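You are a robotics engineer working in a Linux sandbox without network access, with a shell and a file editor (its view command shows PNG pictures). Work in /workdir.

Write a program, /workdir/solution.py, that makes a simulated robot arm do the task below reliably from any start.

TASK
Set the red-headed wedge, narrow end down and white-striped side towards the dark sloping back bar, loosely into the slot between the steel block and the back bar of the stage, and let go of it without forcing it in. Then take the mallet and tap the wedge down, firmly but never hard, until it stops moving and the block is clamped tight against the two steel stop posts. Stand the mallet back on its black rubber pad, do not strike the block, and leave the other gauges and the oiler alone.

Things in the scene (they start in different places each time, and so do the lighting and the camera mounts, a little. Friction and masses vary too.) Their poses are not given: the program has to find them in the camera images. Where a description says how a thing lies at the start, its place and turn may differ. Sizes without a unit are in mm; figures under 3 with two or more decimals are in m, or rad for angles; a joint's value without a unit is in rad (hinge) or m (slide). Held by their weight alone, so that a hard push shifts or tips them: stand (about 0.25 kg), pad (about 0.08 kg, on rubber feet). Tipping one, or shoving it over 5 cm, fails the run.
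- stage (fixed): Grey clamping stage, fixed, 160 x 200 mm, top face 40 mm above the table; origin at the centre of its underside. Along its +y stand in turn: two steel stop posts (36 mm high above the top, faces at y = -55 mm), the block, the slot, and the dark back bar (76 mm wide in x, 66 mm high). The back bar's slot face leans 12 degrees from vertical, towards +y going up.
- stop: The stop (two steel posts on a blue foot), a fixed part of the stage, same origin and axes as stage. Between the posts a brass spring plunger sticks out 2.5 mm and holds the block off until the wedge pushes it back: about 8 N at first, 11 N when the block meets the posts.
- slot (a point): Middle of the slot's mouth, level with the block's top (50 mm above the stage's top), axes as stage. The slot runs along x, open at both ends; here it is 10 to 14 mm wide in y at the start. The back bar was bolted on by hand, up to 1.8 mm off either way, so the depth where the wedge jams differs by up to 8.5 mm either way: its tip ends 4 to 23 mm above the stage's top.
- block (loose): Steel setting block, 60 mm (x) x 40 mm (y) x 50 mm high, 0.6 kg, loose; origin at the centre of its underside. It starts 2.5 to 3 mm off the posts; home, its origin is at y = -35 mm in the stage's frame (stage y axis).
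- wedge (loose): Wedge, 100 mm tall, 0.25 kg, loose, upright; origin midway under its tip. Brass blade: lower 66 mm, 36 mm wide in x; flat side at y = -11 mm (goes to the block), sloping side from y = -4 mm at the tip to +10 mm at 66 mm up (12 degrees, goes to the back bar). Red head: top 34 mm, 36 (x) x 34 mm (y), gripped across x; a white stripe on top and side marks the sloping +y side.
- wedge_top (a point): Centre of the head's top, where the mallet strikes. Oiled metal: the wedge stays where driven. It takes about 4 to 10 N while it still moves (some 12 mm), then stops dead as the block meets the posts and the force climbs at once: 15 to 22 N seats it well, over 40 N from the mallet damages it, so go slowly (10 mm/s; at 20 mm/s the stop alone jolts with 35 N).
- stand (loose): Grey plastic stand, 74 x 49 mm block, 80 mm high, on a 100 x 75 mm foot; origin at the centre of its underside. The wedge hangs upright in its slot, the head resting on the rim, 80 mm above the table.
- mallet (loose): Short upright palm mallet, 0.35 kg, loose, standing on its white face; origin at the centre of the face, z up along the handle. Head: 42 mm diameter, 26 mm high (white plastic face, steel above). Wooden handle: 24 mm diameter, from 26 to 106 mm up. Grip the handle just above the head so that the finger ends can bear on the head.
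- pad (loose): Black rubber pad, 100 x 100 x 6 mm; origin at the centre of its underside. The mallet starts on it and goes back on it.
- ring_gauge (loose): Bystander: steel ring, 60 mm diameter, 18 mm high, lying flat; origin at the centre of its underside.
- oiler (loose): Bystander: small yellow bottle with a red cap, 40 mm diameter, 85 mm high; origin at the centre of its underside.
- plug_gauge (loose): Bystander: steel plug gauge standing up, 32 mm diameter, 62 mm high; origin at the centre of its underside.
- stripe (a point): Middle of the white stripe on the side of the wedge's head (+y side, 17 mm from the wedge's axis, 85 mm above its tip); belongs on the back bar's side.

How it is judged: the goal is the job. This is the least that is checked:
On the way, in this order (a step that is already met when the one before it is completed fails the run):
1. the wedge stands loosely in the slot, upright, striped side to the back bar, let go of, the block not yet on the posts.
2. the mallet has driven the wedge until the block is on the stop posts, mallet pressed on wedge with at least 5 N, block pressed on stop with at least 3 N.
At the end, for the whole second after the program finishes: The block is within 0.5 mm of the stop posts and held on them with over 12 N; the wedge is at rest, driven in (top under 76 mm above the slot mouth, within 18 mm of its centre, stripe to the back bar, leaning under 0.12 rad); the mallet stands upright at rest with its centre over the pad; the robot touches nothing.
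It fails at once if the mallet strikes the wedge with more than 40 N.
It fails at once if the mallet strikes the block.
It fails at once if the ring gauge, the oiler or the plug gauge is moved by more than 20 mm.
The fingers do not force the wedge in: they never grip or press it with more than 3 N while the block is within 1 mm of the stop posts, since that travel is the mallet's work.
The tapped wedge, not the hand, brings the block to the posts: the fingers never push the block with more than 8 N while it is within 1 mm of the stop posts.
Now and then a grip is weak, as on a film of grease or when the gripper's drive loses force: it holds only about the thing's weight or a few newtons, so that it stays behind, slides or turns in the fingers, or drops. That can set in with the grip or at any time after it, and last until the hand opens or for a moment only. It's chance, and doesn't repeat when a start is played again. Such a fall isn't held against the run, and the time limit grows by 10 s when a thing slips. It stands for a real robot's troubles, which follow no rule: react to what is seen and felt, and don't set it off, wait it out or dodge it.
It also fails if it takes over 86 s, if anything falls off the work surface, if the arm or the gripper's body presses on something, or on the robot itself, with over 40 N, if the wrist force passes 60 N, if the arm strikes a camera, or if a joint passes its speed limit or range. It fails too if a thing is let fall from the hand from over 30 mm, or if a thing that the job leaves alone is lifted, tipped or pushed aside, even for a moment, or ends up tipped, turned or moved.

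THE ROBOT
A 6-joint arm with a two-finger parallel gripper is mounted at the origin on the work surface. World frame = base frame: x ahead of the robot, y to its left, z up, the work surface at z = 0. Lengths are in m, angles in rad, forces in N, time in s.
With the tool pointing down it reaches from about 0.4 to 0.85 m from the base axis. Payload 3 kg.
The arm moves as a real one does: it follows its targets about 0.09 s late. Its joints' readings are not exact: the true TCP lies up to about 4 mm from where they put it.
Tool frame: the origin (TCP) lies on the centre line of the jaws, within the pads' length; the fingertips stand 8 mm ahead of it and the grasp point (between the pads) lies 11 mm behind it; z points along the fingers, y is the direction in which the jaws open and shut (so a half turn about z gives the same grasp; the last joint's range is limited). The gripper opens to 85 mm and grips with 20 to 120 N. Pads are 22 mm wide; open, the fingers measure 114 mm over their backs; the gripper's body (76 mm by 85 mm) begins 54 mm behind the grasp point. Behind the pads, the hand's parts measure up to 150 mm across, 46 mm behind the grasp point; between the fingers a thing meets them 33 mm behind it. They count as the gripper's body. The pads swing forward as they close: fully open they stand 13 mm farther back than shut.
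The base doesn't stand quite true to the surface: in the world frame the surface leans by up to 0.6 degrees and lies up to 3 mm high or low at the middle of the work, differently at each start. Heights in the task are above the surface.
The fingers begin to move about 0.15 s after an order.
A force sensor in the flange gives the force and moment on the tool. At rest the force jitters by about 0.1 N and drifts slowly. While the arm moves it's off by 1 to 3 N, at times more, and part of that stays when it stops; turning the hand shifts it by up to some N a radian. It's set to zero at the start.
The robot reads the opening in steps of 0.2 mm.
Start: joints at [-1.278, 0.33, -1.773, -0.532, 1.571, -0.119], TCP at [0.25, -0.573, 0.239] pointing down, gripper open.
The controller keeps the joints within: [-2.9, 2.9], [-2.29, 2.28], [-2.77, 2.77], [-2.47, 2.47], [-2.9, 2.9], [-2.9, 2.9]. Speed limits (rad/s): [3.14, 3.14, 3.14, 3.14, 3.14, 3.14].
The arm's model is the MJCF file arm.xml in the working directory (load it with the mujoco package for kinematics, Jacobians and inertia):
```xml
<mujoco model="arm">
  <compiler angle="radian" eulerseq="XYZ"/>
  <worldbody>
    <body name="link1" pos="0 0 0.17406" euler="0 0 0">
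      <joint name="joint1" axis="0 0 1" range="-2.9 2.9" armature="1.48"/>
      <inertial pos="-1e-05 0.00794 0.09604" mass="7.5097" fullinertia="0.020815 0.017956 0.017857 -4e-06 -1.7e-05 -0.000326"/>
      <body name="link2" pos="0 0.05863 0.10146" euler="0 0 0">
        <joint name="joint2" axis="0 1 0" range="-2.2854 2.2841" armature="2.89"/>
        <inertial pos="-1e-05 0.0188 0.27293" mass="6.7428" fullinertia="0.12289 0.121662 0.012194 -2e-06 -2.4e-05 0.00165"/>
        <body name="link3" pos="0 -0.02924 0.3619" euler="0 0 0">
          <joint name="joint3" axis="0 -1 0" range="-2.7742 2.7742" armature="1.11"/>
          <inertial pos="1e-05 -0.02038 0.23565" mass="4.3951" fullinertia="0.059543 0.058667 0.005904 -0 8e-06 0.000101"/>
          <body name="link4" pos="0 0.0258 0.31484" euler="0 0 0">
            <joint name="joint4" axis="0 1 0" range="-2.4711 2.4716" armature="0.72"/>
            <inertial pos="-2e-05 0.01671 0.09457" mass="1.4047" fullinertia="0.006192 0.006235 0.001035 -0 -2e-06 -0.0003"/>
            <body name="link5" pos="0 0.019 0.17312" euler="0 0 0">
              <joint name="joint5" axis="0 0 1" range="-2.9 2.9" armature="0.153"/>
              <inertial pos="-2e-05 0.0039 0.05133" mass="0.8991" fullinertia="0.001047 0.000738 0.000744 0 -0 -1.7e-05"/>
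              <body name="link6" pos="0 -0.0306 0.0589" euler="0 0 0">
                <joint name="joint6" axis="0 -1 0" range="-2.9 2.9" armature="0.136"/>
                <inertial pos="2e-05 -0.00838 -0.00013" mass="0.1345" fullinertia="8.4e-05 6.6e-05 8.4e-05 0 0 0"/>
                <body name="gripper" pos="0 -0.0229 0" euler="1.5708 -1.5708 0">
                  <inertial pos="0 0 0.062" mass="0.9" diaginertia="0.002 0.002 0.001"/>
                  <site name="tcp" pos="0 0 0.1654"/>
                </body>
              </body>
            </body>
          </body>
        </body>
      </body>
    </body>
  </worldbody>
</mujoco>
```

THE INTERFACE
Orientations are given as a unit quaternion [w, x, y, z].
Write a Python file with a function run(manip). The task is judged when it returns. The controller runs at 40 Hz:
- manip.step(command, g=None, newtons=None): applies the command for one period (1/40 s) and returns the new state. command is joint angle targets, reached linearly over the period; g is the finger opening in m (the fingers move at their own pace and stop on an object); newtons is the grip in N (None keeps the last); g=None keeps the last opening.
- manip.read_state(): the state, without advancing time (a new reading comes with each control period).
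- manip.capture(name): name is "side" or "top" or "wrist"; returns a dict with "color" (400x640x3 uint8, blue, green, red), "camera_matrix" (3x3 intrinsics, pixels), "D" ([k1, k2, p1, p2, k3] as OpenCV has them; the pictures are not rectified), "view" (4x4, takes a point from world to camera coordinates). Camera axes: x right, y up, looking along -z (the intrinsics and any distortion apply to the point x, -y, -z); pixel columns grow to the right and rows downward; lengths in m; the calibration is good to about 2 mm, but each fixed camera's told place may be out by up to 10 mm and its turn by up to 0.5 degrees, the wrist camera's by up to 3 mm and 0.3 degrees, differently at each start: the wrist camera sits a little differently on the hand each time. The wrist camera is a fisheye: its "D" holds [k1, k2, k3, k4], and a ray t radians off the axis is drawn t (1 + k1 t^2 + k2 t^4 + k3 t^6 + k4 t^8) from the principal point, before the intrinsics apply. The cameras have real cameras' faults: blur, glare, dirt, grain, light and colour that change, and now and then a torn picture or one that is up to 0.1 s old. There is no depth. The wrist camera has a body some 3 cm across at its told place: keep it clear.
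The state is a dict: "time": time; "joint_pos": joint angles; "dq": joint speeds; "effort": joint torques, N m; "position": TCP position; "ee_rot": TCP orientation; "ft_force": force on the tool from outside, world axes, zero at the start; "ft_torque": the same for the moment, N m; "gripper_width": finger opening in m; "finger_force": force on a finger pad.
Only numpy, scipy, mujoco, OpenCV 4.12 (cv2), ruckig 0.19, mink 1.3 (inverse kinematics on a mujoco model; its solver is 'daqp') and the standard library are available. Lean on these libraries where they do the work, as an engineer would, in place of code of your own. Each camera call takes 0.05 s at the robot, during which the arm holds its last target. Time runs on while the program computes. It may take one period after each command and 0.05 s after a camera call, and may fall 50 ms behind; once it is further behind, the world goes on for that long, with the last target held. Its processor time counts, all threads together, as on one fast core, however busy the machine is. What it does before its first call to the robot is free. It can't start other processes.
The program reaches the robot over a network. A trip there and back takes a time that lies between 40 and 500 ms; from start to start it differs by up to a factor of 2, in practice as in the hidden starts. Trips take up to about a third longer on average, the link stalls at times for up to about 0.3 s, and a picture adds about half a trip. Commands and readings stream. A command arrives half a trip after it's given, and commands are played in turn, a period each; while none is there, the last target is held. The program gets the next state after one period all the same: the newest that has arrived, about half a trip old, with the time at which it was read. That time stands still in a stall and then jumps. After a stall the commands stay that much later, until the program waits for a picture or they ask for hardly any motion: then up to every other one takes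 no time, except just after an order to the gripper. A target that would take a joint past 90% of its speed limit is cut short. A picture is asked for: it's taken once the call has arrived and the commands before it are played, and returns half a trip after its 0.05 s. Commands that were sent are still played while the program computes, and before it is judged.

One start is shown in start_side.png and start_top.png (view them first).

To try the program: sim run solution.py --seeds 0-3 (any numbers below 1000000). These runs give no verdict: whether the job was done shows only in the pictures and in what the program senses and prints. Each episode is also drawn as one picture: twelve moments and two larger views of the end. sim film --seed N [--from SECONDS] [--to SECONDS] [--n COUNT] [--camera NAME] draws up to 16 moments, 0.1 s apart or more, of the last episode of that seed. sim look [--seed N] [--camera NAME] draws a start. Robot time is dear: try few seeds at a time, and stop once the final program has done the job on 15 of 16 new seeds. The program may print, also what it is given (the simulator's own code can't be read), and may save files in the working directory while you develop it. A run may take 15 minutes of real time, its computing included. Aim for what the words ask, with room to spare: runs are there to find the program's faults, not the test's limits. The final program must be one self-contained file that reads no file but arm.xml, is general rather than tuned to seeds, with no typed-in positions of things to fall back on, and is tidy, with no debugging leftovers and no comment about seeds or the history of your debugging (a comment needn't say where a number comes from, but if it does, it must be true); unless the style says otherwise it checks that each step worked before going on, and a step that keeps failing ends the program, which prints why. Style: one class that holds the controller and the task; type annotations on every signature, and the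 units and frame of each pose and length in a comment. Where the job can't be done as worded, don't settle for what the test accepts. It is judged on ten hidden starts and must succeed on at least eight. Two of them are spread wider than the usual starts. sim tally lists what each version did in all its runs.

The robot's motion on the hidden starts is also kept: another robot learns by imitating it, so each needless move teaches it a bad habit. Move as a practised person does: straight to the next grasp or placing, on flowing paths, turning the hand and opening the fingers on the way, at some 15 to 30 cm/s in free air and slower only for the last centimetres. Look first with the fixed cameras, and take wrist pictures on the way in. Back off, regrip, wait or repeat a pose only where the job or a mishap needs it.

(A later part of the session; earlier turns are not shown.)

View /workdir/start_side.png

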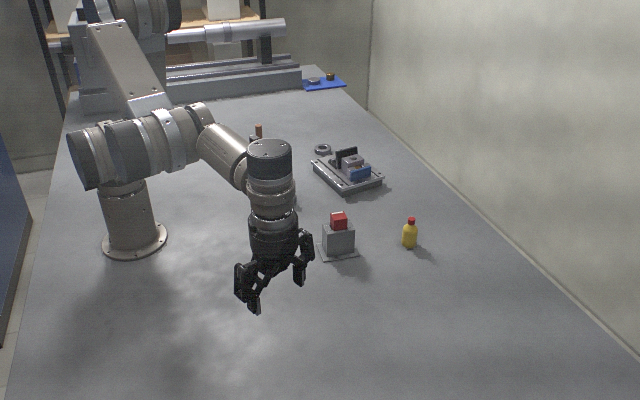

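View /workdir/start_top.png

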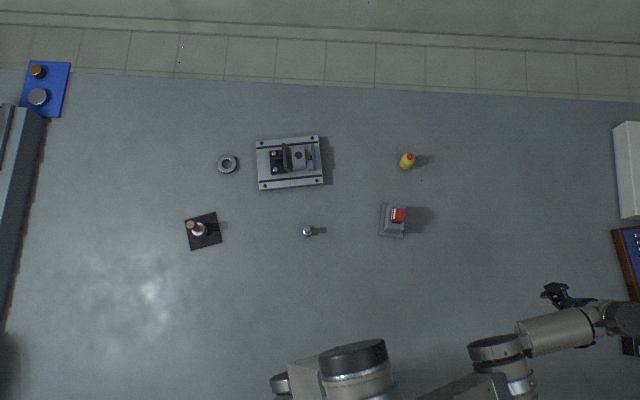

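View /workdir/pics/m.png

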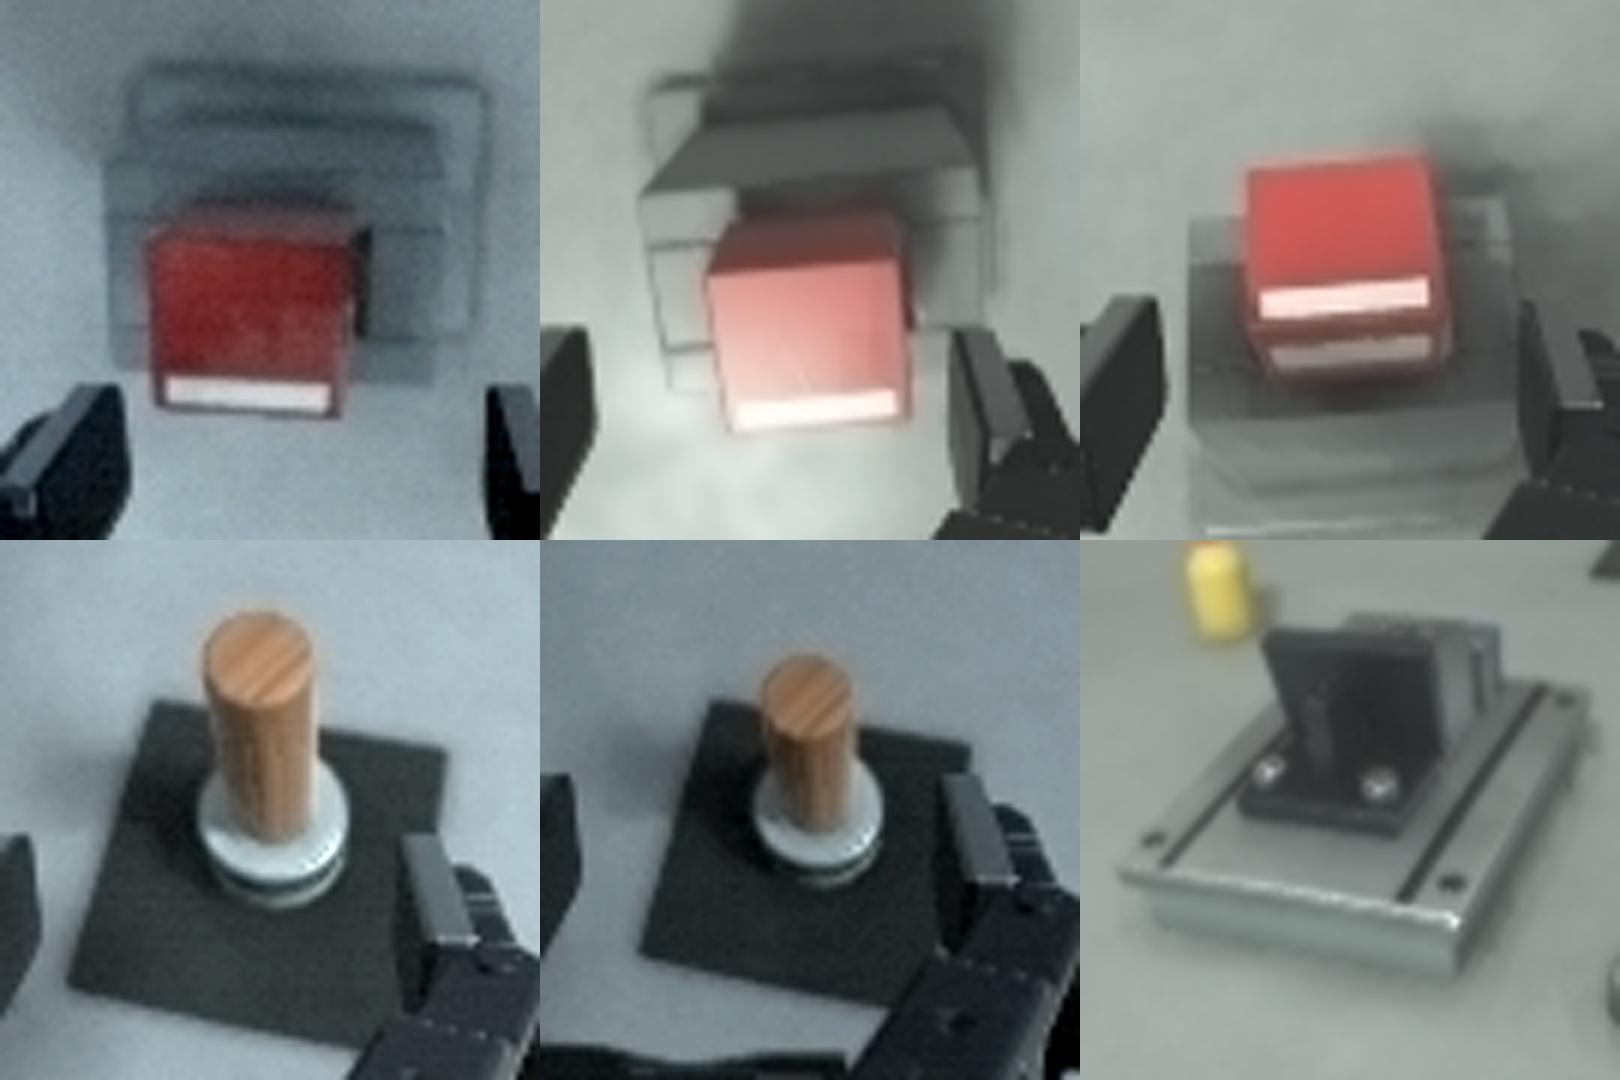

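```bash
cd /workdir; cat > p1_vision.py <<'E'
"""Set a wedge into the slot of a clamping stage and tap it home with a mallet.

Units are m, rad, N and s unless a comment says otherwise. A pose is a 4x4 matrix that takes points
from a thing's own frame (as the task defines it) to the world frame, unless a comment names another.
"""
from __future__ import annotations

import itertools
from collections import deque
from typing import Any, Callable, Iterator, Sequence

import cv2
import mink
import mujoco
import numpy as np
import ruckig
from scipy.spatial import ConvexHull
from scipy.spatial.transform import Rotation

cv2.setNumThreads(1)

Array = np.ndarray
Vector = Sequence[float] | Array
Picture = dict[str, Any]                     # what capture() returns, plus "tones" and "eye"
Solid = tuple[Array, Array, Array]           # convex body: corners (m), face planes (m), paint
Outline = tuple[Array, Array, Array, Array]  # edge points (m), tangents, tone contrast, solid index

MM = 1e-3
UP = np.array([0.0, 0.0, 1.0])


# ---------------------------------------------------------------------------------- geometry

def pose(position: Vector = (0, 0, 0), rotvec: Vector = (0, 0, 0)) -> Array:
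    """Pose from a position (m) and a rotation vector (rad), both in the parent frame."""
    matrix = np.eye(4)
    matrix[:3, :3] = cv2.Rodrigues(np.array(rotvec, float))[0]
    matrix[:3, 3] = position
    return matrix


def apply(frame: Array, points: Vector) -> Array:
    """Points (m) given in `frame`, expressed in its parent frame."""
    return np.asarray(points) @ frame[:3, :3].T + frame[:3, 3]


def shifted(frame: Array, offset: Vector) -> Array:
    """The pose moved by an offset (m, parent frame)."""
    return pose(offset) @ frame


def unit(vectors: Array) -> Array:
    return vectors / (np.linalg.norm(vectors, axis=-1, keepdims=True) + 1e-12)


def angle_between(a: Array, b: Array) -> float:
    """Angle (rad) between two unit vectors."""
    return float(np.arccos(np.clip(a @ b, -1, 1)))


# ------------------------------------------------------------------------------- part models
# Shapes are written in mm in each part's own frame. A paint is a place in tone space: lightness,
# red minus green, green minus blue. Only differences between neighbouring paints are used.

GREY, STEEL, WHITE, DARK = (0.5, 0, 0), (0.6, 0, 0), (1.1, 0, 0), (0.05, 0, 0)
RED, BRASS, WOOD = (0.5, 1.0, 0), (0.5, 0.45, 0.7), (0.5, 0.7, 0.5)
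BLUE, YELLOW = (0.5, -0.4, -0.7), (0.5, 0.1, 1.0)
UNKNOWN = (np.nan, np.nan, np.nan)           # hides what is behind it and offers no edges


def hull(corners_mm: Sequence[Vector], paint: Vector) -> Solid:
    corners = np.array(corners_mm, float) * MM
    return corners, np.unique(ConvexHull(corners).equations.round(7), axis=0), np.array(paint, float)


def box(x_mm: Vector, y_mm: Vector, z_mm: Vector, paint: Vector) -> Solid:
    return hull(list(itertools.product(x_mm, y_mm, z_mm)), paint)


def prism(x_mm: Vector, section_yz_mm: Sequence[Vector], paint: Vector) -> Solid:
    return hull([(x, y, z) for x in x_mm for y, z in section_yz_mm], paint)


def rod(x_mm: float, y_mm: float, radius_mm: float, z_mm: Vector, paint: Vector) -> Solid:
    turns = np.linspace(0, 2 * np.pi, 20 if radius_mm > 8 else 10, endpoint=False)
    return hull([(x_mm + radius_mm * np.cos(a), y_mm + radius_mm * np.sin(a), z)
                 for a in turns for z in z_mm], paint)


def placed(solids: Sequence[Solid], frame: Array) -> list[Solid]:
    """The solids of a part whose pose is `frame`, in that pose's parent frame."""
    inverse = np.linalg.inv(frame)
    return [(apply(frame, corners), planes @ inverse, paint) for corners, planes, paint in solids]


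def masked(solids: Sequence[Solid]) -> list[Solid]:
    return [(corners, planes, np.array(UNKNOWN)) for corners, planes, _ in solids]


STAGE = [
    box((-80, 80), (-100, 100), (28, 40), STEEL),
    *[box((x - 4, x + 4), (-98, 98), (39, 40.2), DARK) for x in (-55, 55)],             # grooves
    *[rod(x, y, 6, (39, 40.2), DARK) for x in (-70, 70) for y in (-80, 80)],            # bolt holes
    box((-35, 35), (-81, -73), (40, 80), BLUE),
    *[box(x, (-73, -55), (40, 76), STEEL) for x in ((-35, -13), (13, 35))],             # posts
    box((-10, 10), (-70, -53), (52, 68), BRASS),                                        # plunger
]
BLOCK = [box((-30, 30), (-20, 20), (0, 50), STEEL), rod(0, 0, 12, (49, 50.2), DARK)]
BACK_BAR = [                                                                            # stage frame
    prism((-38, 38), [(-10.9, 40), (3.1, 106), (13.1, 104), (-0.7, 40)], DARK),
    box((-38, 38), (-2, 54), (40, 48), DARK),
    *[rod(x, 41, 7, (48, 54), WHITE) for x in (-26, 26)],
]
WEDGE = [
    prism((-18, 18), [(-11, 0), (-4, 0), (10, 66), (-11, 66)], BRASS),
    box((-18, 18), (-17, 17), (66, 100), RED),
    box((-16, 16), (9.5, 15.5), (99, 100.2), WHITE),
    box((-16, 16), (16, 17.2), (79, 91), WHITE),
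]
STAND = [box((-37, 37), (-24.5, 24.5), (-20, 66), GREY)]                                # wedge frame
MALLET = [rod(0, 0, 21, (0, 26), STEEL), rod(0, 0, 12, (26, 106), WOOD)]
PAD = [box((-50, 50), (-50, 50), (0, 6), DARK)]
OILER = [rod(0, 0, 20, (0, 62), YELLOW), rod(0, 0, 10, (70, 85), RED)]


def hand_solids(opening: float) -> list[Solid]:
    """A slightly oversize gripper (tool frame) at a finger opening (m), to mask the wrist picture."""
    face = opening / MM / 2
    tip = 9.0 - fingertip_setback(opening) / MM
    solids = [box((-36, 36), (-44, 44), (-120, -68), UNKNOWN)]
    for side in (-1, 1):
        solids.append(box((-13, 13), (side * (face - 1), side * (face + 10)), (tip - 42, tip + 1), UNKNOWN))
        solids.append(prism((-20, 20), [(side * 6, -94), (side * face, tip - 42), (side * (face + 34), tip - 42),
                                        (side * 70, -94)], UNKNOWN))
    return solids


def fingertip_setback(opening: float) -> float:
    """How far (m) the pads stand behind their shut place, along tool z, at an opening (m)."""
    link = 0.0575
    return link - float(np.sqrt(link ** 2 - (opening / 2 - 0.0057) ** 2))


# ------------------------------------------------------------------------------------ vision

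def prepare(picture: Picture) -> Picture:
    """Add the white-balanced tone image and the camera's position (m, world) to a capture."""
    color = picture["color"].astype(np.float32)
    sample = color[60:260:4, 170:470:4].reshape(-1, 3)
    lightness = sample.sum(axis=1)
    grey = np.median(sample[lightness >= np.percentile(lightness, 30)], axis=0) + 1
    mix = np.array([[1 / 3, 1 / 3, 1 / 3], [0, -1, 1], [-1, 1, 0]]) / grey
    tones = cv2.GaussianBlur(cv2.transform(color, mix), (0, 0), 0.6)
    return {**picture, "tones": tones, "eye": np.linalg.inv(picture["view"])[:3, 3]}


def project(picture: Picture, points: Array) -> Array:
    """Pixels (column, row) of points (m, world)."""
    local = (apply(picture["view"], points) * (1, -1, -1)).reshape(-1, 1, 3)
    local[..., 2] = np.maximum(local[..., 2], 1e-3)
    lens, zero = np.asarray(picture["D"], float), np.zeros(3)
    if len(lens) == 4:
        pixels = cv2.fisheye.distortPoints(local[..., :2] / local[..., 2:], picture["camera_matrix"], lens)
    else:
        pixels = cv2.projectPoints(local, zero, zero, picture["camera_matrix"], lens)[0]
    return pixels.reshape(*np.shape(points)[:-1], 2)


def tones_at(picture: Picture, pixels: Array) -> Array:
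    """Interpolated tones at an (n, m, 2) array of pixels."""
    return cv2.remap(picture["tones"], pixels.astype(np.float32), None, cv2.INTER_LINEAR,
                     borderMode=cv2.BORDER_REPLICATE)


def first_hits(solids: Sequence[Solid], eye: Array, through: Array) -> Array:
    """Index of the first solid on each ray from `eye` through a point (m, world); -1 for none."""
    planes = np.vstack([solid[1] for solid in solids]).astype(np.float32)
    starts = np.cumsum([0] + [len(solid[1]) for solid in solids[:-1]])
    slope = planes[:, :3] @ (through - eye).astype(np.float32).T + np.float32(1e-12)
    crossing = -(planes[:, :3] @ eye + planes[:, 3]).astype(np.float32)[:, None] / slope
    entry = np.maximum.reduceat(np.where(slope < 0, crossing, 0), starts)
    leave = np.minimum.reduceat(np.where(slope > 0, crossing, np.inf), starts)
    entry[entry >= leave] = np.inf
    return np.where(np.isfinite(entry.min(axis=0)), entry.argmin(axis=0), -1)


def outline(picture: Picture, part: Sequence[Solid], frame: Array, others: Sequence[Solid]) -> Outline:
    """Sample the part's visible edges between unlike paints, in the part's frame.

    `frame` is the part's pose; `others` (world frame) hide it or form its background.
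    """
    solids, eye = placed(part, frame), picture["eye"]
    sight = frame[:3, 3] - eye
    pixel = np.linalg.norm(sight) / picture["camera_matrix"][0, 0]   # m per pixel at the part
    ahead = unit(sight)
    across = unit(np.cross(ahead, picture["view"][1, :3]))
    axes = np.array([across, np.cross(ahead, across), ahead])
    begin, end, owner = [], [], []
    for index, (corners, _, _) in enumerate(solids):
        local = (corners - eye) @ axes.T
        ring = cv2.convexHull((local[:, :2] / local[:, 2:]).astype(np.float32), returnPoints=False)[:, 0]
        begin.append(corners[ring])
        end.append(corners[np.roll(ring, -1)])
        owner.append(np.full(len(ring), index))
    begin, end, owner = np.vstack(begin), np.vstack(end), np.concatenate(owner)
    seen_length = np.linalg.norm(np.cross(end - begin, unit(begin - eye)), axis=1)
    counts = np.ceil(seen_length / (2.5 * pixel)).astype(int)
    edge = np.repeat(np.arange(len(counts)), counts)
    along = (np.arange(len(edge)) - (np.cumsum(counts) - counts)[edge] + 0.5) / counts[edge]
    points = begin[edge] + along[:, None] * (end - begin)[edge]
    tangents, owner = unit(end - begin)[edge], owner[edge]
    outward = unit(np.cross(tangents, points - eye)) * pixel
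    scene = [*solids, *others]
    paints = np.array([solid[2] for solid in scene] + [GREY])
    inner, outer = first_hits(scene, eye, np.vstack([points - 0.5 * outward, points + outward])).reshape(2, -1)
    contrast = paints[owner] - paints[outer]
    keep = (inner == owner) & (np.linalg.norm(np.nan_to_num(contrast), axis=1) > 0.3)
    return (apply(np.linalg.inv(frame), points[keep]), tangents[keep] @ frame[:3, :3],
            unit(contrast[keep]), owner[keep])


def edge_pixels(picture: Picture, edges: Outline, frame: Array) -> tuple[Array, Array]:
    """Pixels of the edge samples at a pose, and their outward normals in the picture."""
    pixels, onward = project(picture, apply(frame, np.array([edges[0], edges[0] + MM * edges[1]])))
    return pixels, unit(onward - pixels)[:, ::-1] * (1, -1)


def edge_strength(picture: Picture, edges: Outline, pixels: Array, normals: Array) -> Array:
    """Tone step of the expected kind across each sample (rows) at several trial pixels (columns)."""
    reach = normals[:, None]
    step = tones_at(picture, pixels - reach) - tones_at(picture, pixels + reach)
    return (step @ edges[2][:, :, None].astype(np.float32))[..., 0]


def search(picture: Picture, part: Sequence[Solid], guesses: Sequence[Array], reach: float,
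           others: Sequence[Solid] = ()) -> tuple[Array, float]:
    """Slide each guessed pose up to `reach` (m) in world x and y; the best pose and its score (0..1)."""
    best, best_score, basis, edges = guesses[0], -1.0, None, None
    for guess in guesses:
        if basis is None or np.abs(guess - basis)[:3, :3].max() > 0.4 or np.abs(guess - basis)[:3, 3].max() > 0.1:
            basis, edges = guess, outline(picture, part, guess, others)
            stride = len(edges[0]) // 120 + 1
            edges = tuple(column[::stride] for column in edges)
        if len(edges[0]) < 10:
            continue
        pixels, normals = edge_pixels(picture, edges, guess)
        points = apply(guess, edges[0])
        slid = project(picture, points + MM * np.eye(3)[:2, None])
        gain = ((slid - pixels) / MM).transpose(1, 0, 2)              # pixels per m of x and y
        steps = np.linspace(-reach, reach, 2 * int(np.ceil(reach * np.abs(gain).max(axis=2).mean() / 1.5)) + 1)
        offsets = np.array(np.meshgrid(steps, steps)).reshape(2, -1).T
        strength = edge_strength(picture, edges, pixels[:, None] + offsets @ gain, normals)
        scores = (strength / (np.abs(strength) + 0.1)).mean(axis=0)
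        if scores.max() > best_score:
            best, best_score = shifted(guess, (*offsets[scores.argmax()], 0)), float(scores.max())
    return best, best_score


def fit(picture: Picture, part: Sequence[Solid], start: Array, spread: Vector, others: Sequence[Solid] = (),
        axes: Array = np.eye(4)) -> tuple[Array, float]:
    """Refine a pose on the picture's edges; returns it and the share of its outline that was found.

    `spread` is the doubt in `start`: three lengths (m) along and three angles (rad) about the
    directions of the pose `axes`, turning about the middle of the part.
    """
    pivot = axes.copy()
    pivot[:3, 3] = apply(start, np.mean([solid[0].mean(axis=0) for solid in part], axis=0))
    local = np.linalg.inv(pivot) @ start
    spread, change, found = np.asarray(spread, float), np.zeros(6), 0.0

    def moved(by: Array) -> Array:
        return pivot @ pose(by[:3] * spread[:3], by[3:] * spread[3:]) @ local

    for window, resample in ((4.0, True), (3.0, False), (2.0, True), (2.0, False)):   # pixels
        if resample:
            edges = outline(picture, part, moved(change), others)
        if len(edges[0]) < 10:
            return start, 0.0
        pixels, normals = edge_pixels(picture, edges, moved(change))
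        trials = np.arange(-window, window + 0.1, 0.25)
        line = pixels[:, None] + trials[:, None] * normals[:, None]
        beside = normals[:, None, ::-1] * (1, -1)
        strength = sum(edge_strength(picture, edges, line + k * beside, normals) for k in (-1, 0, 1)) / 3
        peak = (strength * np.exp(-0.3 * (trials / window) ** 2)).argmax(axis=1)
        height = np.maximum(strength[np.arange(len(peak)), peak], 0) * (peak > 0) * (peak < len(trials) - 1)
        crest = np.maximum(strength - 0.7 * height[:, None], 0) * (np.abs(trials - trials[peak, None]) < 1.3)
        error = crest @ trials / (crest.sum(axis=1) + 1e-9)
        nudged = project(picture, np.array([apply(moved(change + 0.01 * e), edges[0]) for e in np.eye(6)]))
        jacobian = ((nudged - pixels) * normals).sum(axis=2).T / 0.01
        update = np.zeros(6)
        for _ in range(4):
            miss = error - jacobian @ update
            weight = height / (height + 0.06) / (1 + (miss / (0.25 * window)) ** 2)
            update = np.linalg.solve(jacobian.T * weight @ jacobian + np.eye(6),
                                     jacobian.T @ (weight * error) - change)
        change += update
        found = float(np.mean((np.abs(error - jacobian @ update) < 1.0) & (height > 0.035)))
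    return moved(change), found


def turned(frame: Array, centre: Vector, yaws: Vector) -> list[Array]:
    """The pose turned by each yaw (rad) about the vertical through `centre` (m, its own frame)."""
    point = apply(frame, centre)
    return [pose(point, yaw * UP) @ shifted(frame, -point) for yaw in yaws]


def ground_map(picture: Picture, height: float) -> tuple[Array, Array]:
    """The work area resampled on a level plane (height in m): grid points (m, world) and tones."""
    x, y = np.meshgrid(np.arange(0.24, 0.92, 0.004), np.arange(-0.64, 0.64, 0.004), indexing="ij")
    grid = np.dstack([x, y, np.full_like(x, height)])
    coarse = project(picture, grid[::3, ::3]).astype(np.float32)
    rows, columns = np.indices(x.shape, dtype=np.float32) / 3
    pixels = cv2.remap(coarse, columns, rows, cv2.INTER_LINEAR, borderMode=cv2.BORDER_REPLICATE)
    return grid, tones_at(picture, pixels)


def peaks(grid: Array, response: Array, count: int) -> list[Array]:
    """The strongest separate maxima (m, world) of a response on a ground map, within the arm's reach."""
    radius = np.linalg.norm(grid[..., :2], axis=2)
    is_peak = (response >= cv2.dilate(response, np.ones((15, 15)))) & (radius > 0.33) & (radius < 0.93)
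    return list(grid[is_peak][np.argsort(-response[is_peak])[:count]])


def spots(picture: Picture, paint: Vector, height: float, size: float, count: int) -> list[Array]:
    """Likeliest places (m, world) of a patch of paint of some size (m) at a height (m)."""
    grid, tones = ground_map(picture, height)
    match = tones @ unit(np.subtract(paint, GREY)).astype(np.float32)
    sigma = size / 0.004 / 3
    return peaks(grid, cv2.GaussianBlur(match, (0, 0), sigma) - cv2.GaussianBlur(match, (0, 0), 2.5 * sigma), count)
E
cat > dvis.py <<'E'
import pickle,time
exec(open('p1_vision.py').read())
np.set_printoptions(precision=4,suppress=True,linewidth=160)
def load(f): return pickle.load(open(f,'rb'))
def draw(pic,items,centre,half=50,sc=4,others=()):
    c=project(pic,np.array(centre,float)).round().astype(int);im=cv2.copyMakeBorder(pic['color'],200,200,200,200,0)
    im=im[c[1]+200-half:c[1]+200+half,c[0]+200-half:c[0]+200+half]
    im=cv2.convertScaleAbs(cv2.resize(im,None,fx=sc,fy=sc,interpolation=cv2.INTER_CUBIC),alpha=min(2.5,130/max(np.median(im),1)))
    for k,(part,T) in enumerate(items):
        o=list(others)+[s for j,(p2,T2) in enumerate(items) if j!=k for s in placed(p2,T2)]
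        e=outline(pic,part,T,o)
        if len(e[0])==0: continue
        px,n=edge_pixels(pic,e,T)
        for p in px: cv2.circle(im,tuple((((p-c+half+.5)*sc-.5)*8).round().astype(int).tolist()),7,[(0,255,0),(0,255,255),(255,255,0),(255,0,255)][k%4],-1,shift=3)
    return im
def show(T): return np.r_[T[:3,3]*1000,Rotation.from_matrix(T[:3,:3]).as_euler('xyz',degrees=True)].round(1)
def tile(ims,n,f='pics/m.png'):
    while len(ims)%n: ims.append(ims[0]*0)
    cv2.imwrite(f,np.vstack([np.hstack(ims[i:i+n]) for i in range(0,len(ims),n)]))
E
cat > t1.py <<'E'
exec(open('dvis.py').read())
WHOLE=STAGE+placed(BLOCK,pose((0,-.03225,.04)))+BACK_BAR
def find(pic,part,paint,mark,size,yaws,reach,count,others=(),z=0):
    seeds=spots(pic,paint,mark[2]+z,size,count)
    g=[t for s in seeds for t in turned(pose(s-mark),mark,yaws)]
    T,sc=search(pic,part,g,reach)
    T,f=fit(pic,part,T,[.01,.01,1e-4,1e-4,1e-4,.1])
    return T,sc,f
ims=[];
for i in range(16):
    p=prepare(load(f'data/s{i}.pkl')['top']);t=time.process_time()
    S=find(p,WHOLE,BLUE,np.array([0,-.077,.08]),.015,np.radians(np.arange(0,360,4)),.012,2);t1=time.process_time()
    W=find(p,WEDGE+masked(STAND),RED,np.array([0,0,.1]),.036,np.radians(np.arange(0,360,12)),.012,2,z=.014);t2=time.process_time()
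    P=find(p,PAD,DARK,np.array([0,0,.006]),.08,np.radians(np.arange(0,90,6)),.025,4);t3=time.process_time()
    M,sc=search(p,MALLET,[shifted(P[0],(0,0,.006))],.04,placed(PAD,P[0]));M,f=fit(p,MALLET,M,[.01,.01,1e-4,1e-4,1e-4,1e-4],placed(PAD,P[0]))
    O=find(p,OILER,YELLOW,np.array([0,0,.04]),.04,[0],.02,2)
    print(i,*[f"{show(a[0])[[0,1,5]]} {a[1]:.2f} {a[2]:.2f} |" for a in (S,W,P,(M,sc,f),O)],f"{t1-t:.2f} {t2-t1:.2f} {t3-t2:.2f}")
    ims+=[draw(p,[(WHOLE,S[0])],S[0][:3,3],45,3),draw(p,[(WEDGE,W[0])],apply(W[0],(0,0,.1)),15,9),draw(p,[(PAD,P[0]),(MALLET,M)],P[0][:3,3],27,5)]
tile(ims[:24],6)
E
python t1.py
```

View /workdir/pics/m.png

```text
0 [703.1 -89.3 -19.8] 0.74 0.91 | [613.6 226.2 -12.9] 0.78 1.00 | [ 412.6 -228.1   86.2] 0.81 1.00 | [ 420.2 -227.5   86.2] 0.78 1.00 | [739.  236.6   0. ] 0.76 0.80 | 0.18 0.03 0.05
1 [645.8 -26.3  17.9] 0.63 0.86 | [ 512.8 -348.9   -1.4] 0.74 1.00 | [476.2 367.2  79.1] 0.81 1.00 | [473.6 361.3  79.1] 0.70 0.92 | [695.1 256.1  -0.1] 0.78 0.76 | 0.17 0.03 0.05
2 [553.6 -15.1 -16.6] 0.70 0.86 | [488.8 304.9   2.1] 0.82 1.00 | [ 379.3 -394.8   75.1] 0.72 0.96 | [ 366.5 -402.    75.1] 0.72 0.98 | [ 698.3 -280.2   -0.3] 0.74 0.80 | 0.17 0.03 0.05
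3 [ 570.7 -118.7    3.4] 0.74 0.85 | [ 463.5 -378.9   22.9] 0.66 1.00 | [406.  377.6  80.6] 0.76 0.96 | [414.3 389.2  80.6] 0.64 0.85 | [723.6 226.7   0.1] 0.67 0.69 | 0.18 0.03 0.05
4 [546.3 116.2 -17.1] 0.72 0.90 | [ 401.2 -162.8   -1.4] 0.72 0.93 | [486.9 367.    4.4] 0.80 0.98 | [496.2 365.5   4.4] 0.77 0.98 | [ 649.1 -259.9   -0.4] 0.76 0.74 | 0.17 0.03 0.05
5 [609.7  30.6  -9.2] 0.70 0.91 | [469.2 288.4  13.6] 0.79 0.93 | [ 547.1 -302.1   69.6] 0.74 1.00 | [ 551.6 -300.4   69.6] 0.67 0.91 | [679.2 272.4   0.3] 0.71 0.80 | 0.16 0.03 0.05
6 [ 691.5 -123.1   -4.8] 0.33 0.86 | [ 534.1  165.3 -177.6] 0.58 0.50 | [ 496.3 -288.7   87.1] 0.75 1.00 | [ 513.9 -305.1   87.1] 0.68 0.91 | [ 660.5 -274.1   -0.1] 0.70 0.83 | 0.15 0.03 0.05
7 [505.   48.5 -10.8] 0.70 0.85 | [ 358.7 -284.7    1.1] 0.73 1.00 | [610.4 268.2  22.5] 0.79 0.96 | [618.4 279.7  22.5] 0.62 0.79 | [729.1 314.4   0.3] 0.71 0.87 | 0.15 0.03 0.05
8 [574.6 -13.3  11.4] 0.70 0.84 | [ 434.3 -365.6   -8.7] 0.69 0.88 | [455.8 302.6   6.7] 0.78 1.00 | [463.4 314.6   6.7] 0.72 0.98 | [690.9 224.3  -0.1] 0.78 0.87 | 0.15 0.03 0.05
9 [686.9 -61.   11. ] 0.69 0.80 | [536. 260.  12.] 0.71 0.00 | [ 463.  -250.4   10.9] 0.76 1.00 | [ 462.4 -250.7   10.9] 0.76 1.00 | [693.2 264.    0.5] 0.69 0.93 | 0.15 0.03 0.04
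10 [602.7  -8.3 -14.4] 0.70 0.96 | [ 467.2 -258.9   15.4] 0.77 1.00 | [475.6 211.   18.4] 0.83 1.00 | [463.7 221.9  18.4] 0.73 0.93 | [719.3 286.3   0.1] 0.76 0.78 | 0.14 0.03 0.04
11 [612.2 -37.5 -18.6] 0.57 0.87 | [ 528.2 -336.5   12. ] 0.69 0.96 | [396.1 407.9   2.2] 0.70 0.94 | [379.8 422.1   2.2] 0.67 0.98 | [ 685.2 -249.5   -0. ] 0.66 0.80 | 0.14 0.03 0.04
12 [605.8 102.3 -13.1] 0.70 0.92 | [497.3 363.4  -0.9] 0.83 1.00 | [ 451.3 -194.1   75.2] 0.79 1.00 | [ 438.6 -202.7   75.2] 0.76 0.93 | [670.9 267.5   0.4] 0.71 0.84 | 0.15 0.03 0.05
13 [653.9 103.8  -9.6] 0.65 0.83 | [518.7 343.8  -1. ] 0.71 1.00 | [ 463.4 -181.7   -0.2] 0.79 1.00 | [ 470.7 -191.1   -0.2] 0.70 0.95 | [ 687.8 -267.3   -0.3] 0.71 0.83 | 0.16 0.03 0.05
14 [653.9  41.8  14.9] 0.68 0.88 | [ 533.5 -226.2   -0.2] 0.73 1.00 | [528.7 288.4  81.3] 0.77 1.00 | [514.5 281.4  81.3] 0.67 0.80 | [681.7 253.3   0.5] 0.68 0.89 | 0.16 0.03 0.05
15 [567.5 -77.6 -18.2] 0.65 0.92 | [ 444.  -380.5   15.5] 0.67 0.93 | [445.3 399.8  20.3] 0.76 1.00 | [457.  385.5  20.3] 0.72 0.89 | [641.2 269.7   0.1] 0.75 0.89 | 0.16 0.03 0.05
```

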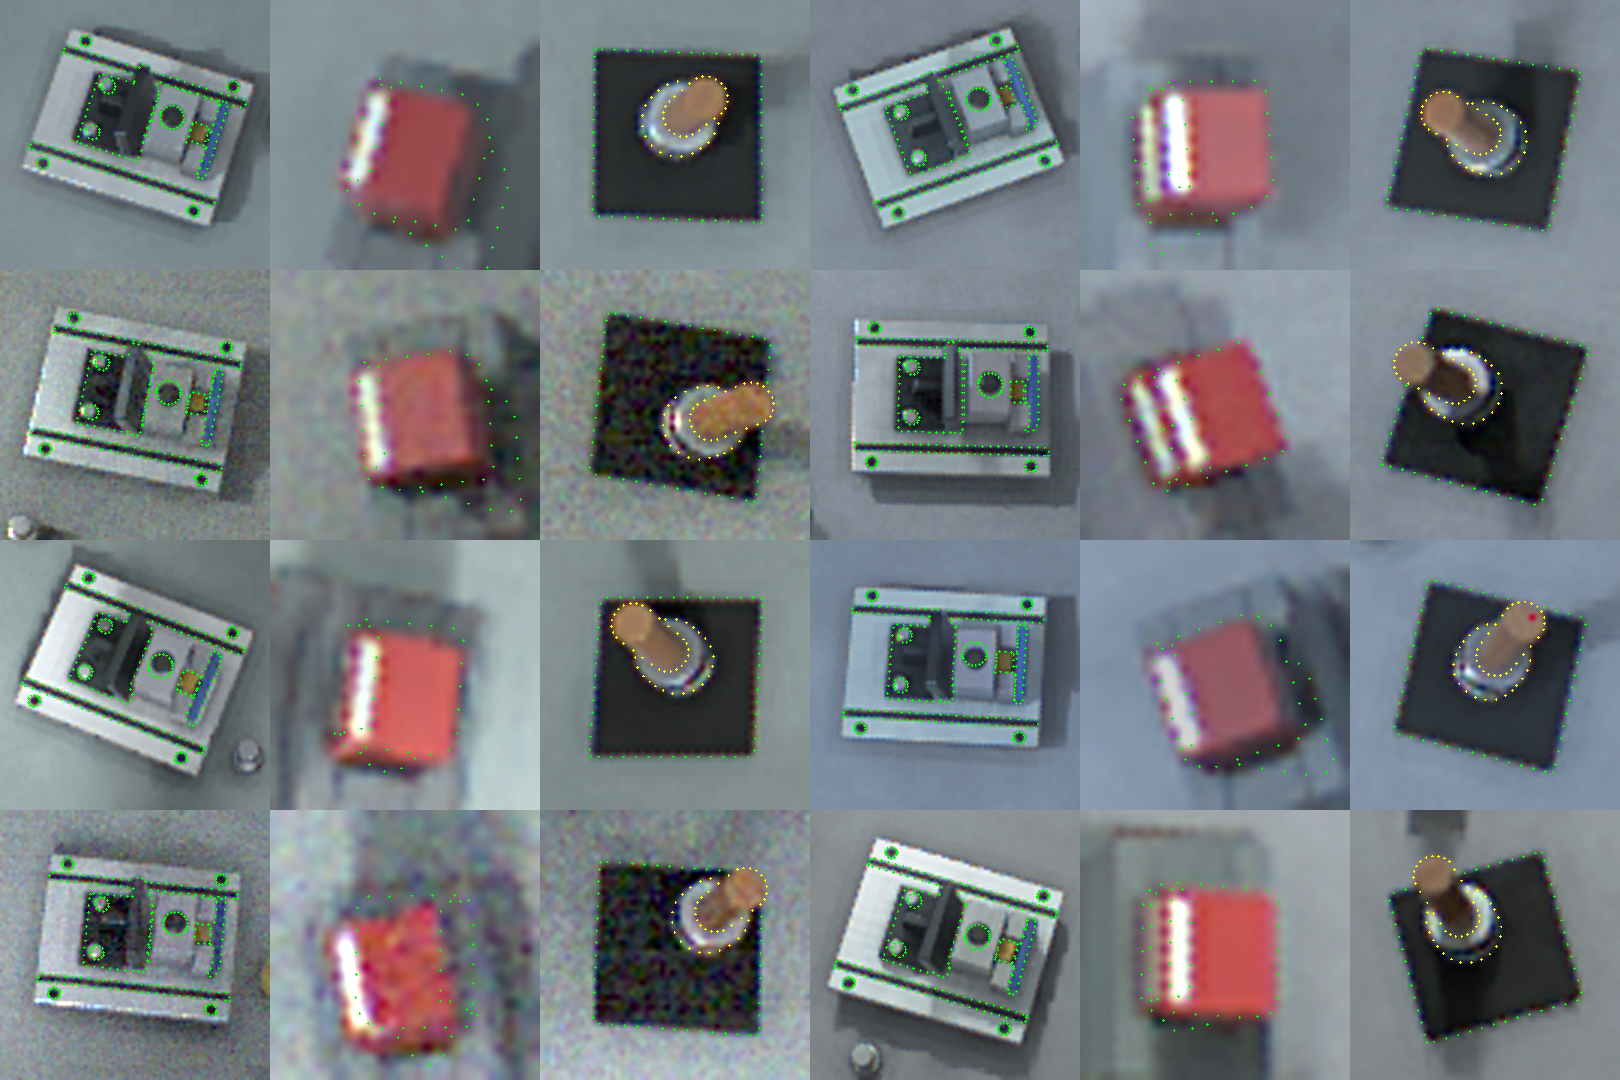

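```bash
cd /workdir; sed -i 's/seen_length \/ (2.5 \* pixel)/seen_length \/ (2.0 * pixel)/' p1_vision.py
sed -i 's/WEDGE+masked(STAND)/WEDGE+STAND/; s/np.array(\[0,-.077,.08\]),.015,np.radians(np.arange(0,360,4)),.012,2/np.array([0,-.077,.08]),.035,np.radians(np.arange(0,360,4)),.015,2/' t1.py; python t1.py | cut -c1-80
cat > t2.py <<'E'
exec(open('dvis.py').read())
src=open('t1.py').read();exec(src[src.index('WHOLE'):src.index('ims=[]')])
ims=[]
for f in ['data/ex_-0.03759.pkl','data/ex_-0.09162.pkl']:
    d=load(f);p=prepare(d['top'])
    S=find(p,WHOLE,BLUE,np.array([0,-.077,.08]),.035,np.radians(np.arange(0,360,4)),.015,2)[0]
    W=find(p,WEDGE+STAND,RED,np.array([0,0,.1]),.036,np.radians(np.arange(0,360,12)),.012,2,z=.014)[0]
    P=find(p,PAD,DARK,np.array([0,0,.006]),.08,np.radians(np.arange(0,90,6)),.025,4)[0]
    print(show(S),show(W),show(P))
    for w in d['pics']:
        w=prepare(w);s=w['s'];H=pose(s['position'],Rotation.from_quat(s['ee_rot'],scalar_first=True).as_rotvec());hand=placed(hand_solids(s['gripper_width']),H)
        t=time.process_time()
        if w['name'][0]=='s':
            T,sc=search(w,WHOLE,turned(S,(0,0,0),[-.02,0,.02]),.03,hand)
            T,q=fit(w,STAGE+placed(BLOCK,pose((0,-.03225,.04))),T,[.01,.01,.005,.005,.005,.05],hand+placed(masked(BACK_BAR),T));t=time.process_time()-t
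            print(w['name'],show(T),round(sc,2),round(q,2),round(t,3))
            ims.append(draw(w,[(WHOLE,T)],apply(T,(0,0,.05)),75,4,hand))
        elif w['name'][0]=='w':
            T,sc=search(w,WEDGE+STAND,turned(W,(0,0,0),[-.1,0,.1]),.03,hand)
            T,q=fit(w,WEDGE+STAND,T,[.01,.01,.003,.005,.005,.1],hand);t=time.process_time()-t
            print(w['name'],show(T),round(sc,2),round(q,2),round(t,3))
            if w['name']=='w1': ims.append(draw(w,[(WEDGE+STAND,T)],apply(T,(0,0,.1)),30,10,hand))
        elif '37' in f:
            T,sc=search(w,PAD,turned(P,(0,0,0),[-.03,0,.03]),.03,hand)
            M,sc=search(w,MALLET,[shifted(T,(0,0,.006))],.04,hand+placed(PAD,T))
            T,q=fit(w,PAD,T,[.01,.01,.005,.005,.005,.1],hand+placed(masked(MALLET),M))
            M,q2=fit(w,MALLET,M,[.01,.01,.005,.005,.005,.001],hand+placed(PAD,T))
            print(w['name'],show(T),show(M),sc,q,q2)
            ims.append(draw(w,[(PAD,T),(MALLET,M)],apply(T,(0,0,.05)),50,6,hand))
tile([ims[i] for i in (0,3,4,7,8,11)],3)
E
python t2.py
```

View /workdir/pics/m.png

```text
0 [703.1 -89.3 -19.8] 0.75 0.90 | [611.1 226.9 -14.2] 0.73 0.78 | [ 412.6 -228.1
1 [645.7 -26.3  17.9] 0.64 0.85 | [ 511.1 -348.4   -1.6] 0.70 0.94 | [476.2 367.
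2 [553.6 -15.2 -16.6] 0.74 0.88 | [489.1 305.3   2.5] 0.75 0.83 | [ 379.3 -394.8
3 [ 570.7 -118.8    3.4] 0.74 0.85 | [ 463.9 -378.5   21.6] 0.62 1.00 | [406.  3
4 [546.3 116.3 -17.1] 0.73 0.92 | [ 397.6 -162.7   -3.1] 0.73 0.94 | [486.9 367.
5 [609.7  30.6  -9.2] 0.66 0.91 | [467.9 288.4  12.5] 0.69 0.68 | [ 547.1 -302.1
6 [ 691.4 -123.2   -4.8] 0.59 0.86 | [527.4 171.4  13.4] 0.80 0.95 | [ 496.3 -28
7 [505.   48.5 -10.8] 0.43 0.86 | [ 357.8 -285.2    1.6] 0.68 0.75 | [610.4 268.
8 [574.6 -13.4  11.4] 0.34 0.84 | [ 434.  -365.8   -7.7] 0.60 0.67 | [455.8 302.
9 [686.9 -61.1  11. ] 0.62 0.81 | [535.8 260.5  22. ] 0.67 0.72 | [ 463.  -250.4
10 [602.7  -8.3 -14.4] 0.59 0.95 | [ 466.8 -258.9   21.4] 0.67 0.87 | [475.6 211
11 [612.2 -37.5 -18.7] 0.22 0.87 | [ 527.4 -336.7   12.5] 0.59 0.80 | [396.1 407
12 [605.8 102.3 -13.2] 0.56 0.92 | [495.9 363.7  -1.4] 0.77 0.83 | [ 451.3 -194.
13 [653.9 103.8  -9.6] 0.62 0.84 | [518.5 344.   -1.9] 0.62 0.78 | [ 463.4 -181.
14 [653.9  41.7  14.9] 0.66 0.88 | [ 532.6 -226.7   -1.2] 0.64 0.70 | [528.7 288
15 [567.5 -77.6 -18.2] 0.50 0.91 | [ 443.4 -380.6   16.3] 0.62 0.92 | [445.3 399
[645.7 -26.3  -0.    0.    0.   17.9] [ 511.1 -348.4   14.     0.    -0.    -1.6] [476.2 367.2  -0.    0.    0.   79.1]
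w0 [ 521.  -363.    12.6    0.     0.    -2.7] 0.59 0.59 0.011
w1 [ 521.6 -362.1   11.2    0.    -0.    -2.2] 0.55 0.6 0.011
w2 [ 522.3 -354.7   13.6   -0.    -0.    -3.9] 0.54 0.84 0.01
s0 [657.5 -40.6   0.7   0.1   0.1  17.4] 0.72 0.92 0.04
s1 [657.6 -41.2   0.8   0.1   0.1  17.4] 0.7 0.96 0.069
s2 [657.7 -41.4   0.4   0.    0.3  17.4] 0.67 0.94 0.095
s3 [656.9 -40.8  -0.3   0.1   0.1  17.4] 0.65 0.96 0.094
s4 [657.5 -40.9   0.9   0.   -0.   17.4] 0.62 0.91 0.074
m0 [488.5 354.3   0.3   0.   -0.   78.8] [485.8 348.5   4.8  -0.    0.   79.1] 0.5990095734596252 1.0 0.868421052631579
m1 [488.9 353.5  -0.9   0.   -0.   78.7] [486.1 344.1   1.2  -0.    0.1  77.4] 0.5521805882453918 1.0 0.875
[553.6 -15.2   0.    0.   -0.  -16.6] [489.1 305.3  14.    0.   -0.    2.5] [ 379.3 -394.8   -0.     0.    -0.    75.3]
w0 [477.6 302.1  13.1   0.    0.    4.9] 0.47 0.8 0.01
w1 [478.1 303.3  13.    0.    0.    4.7] 0.41 0.67 0.01
w2 [477.7 313.8  14.5   0.    0.    3.2] 0.51 0.83 0.009
s0 [542.4 -14.4  -0.1   0.   -0.1 -17.2] 0.54 0.81 0.039
s1 [542.6 -14.8  -0.1   0.   -0.1 -17.3] 0.51 0.77 0.046
s2 [542.8 -14.9  -0.2   0.1  -0.1 -17.2] 0.56 0.76 0.08
s3 [541.9 -15.5  -0.9   0.1  -0.1 -17.2] 0.52 0.89 0.086
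s4 [542.3 -14.7   1.    0.   -0.2 -17.1] 0.56 0.89 0.081
```

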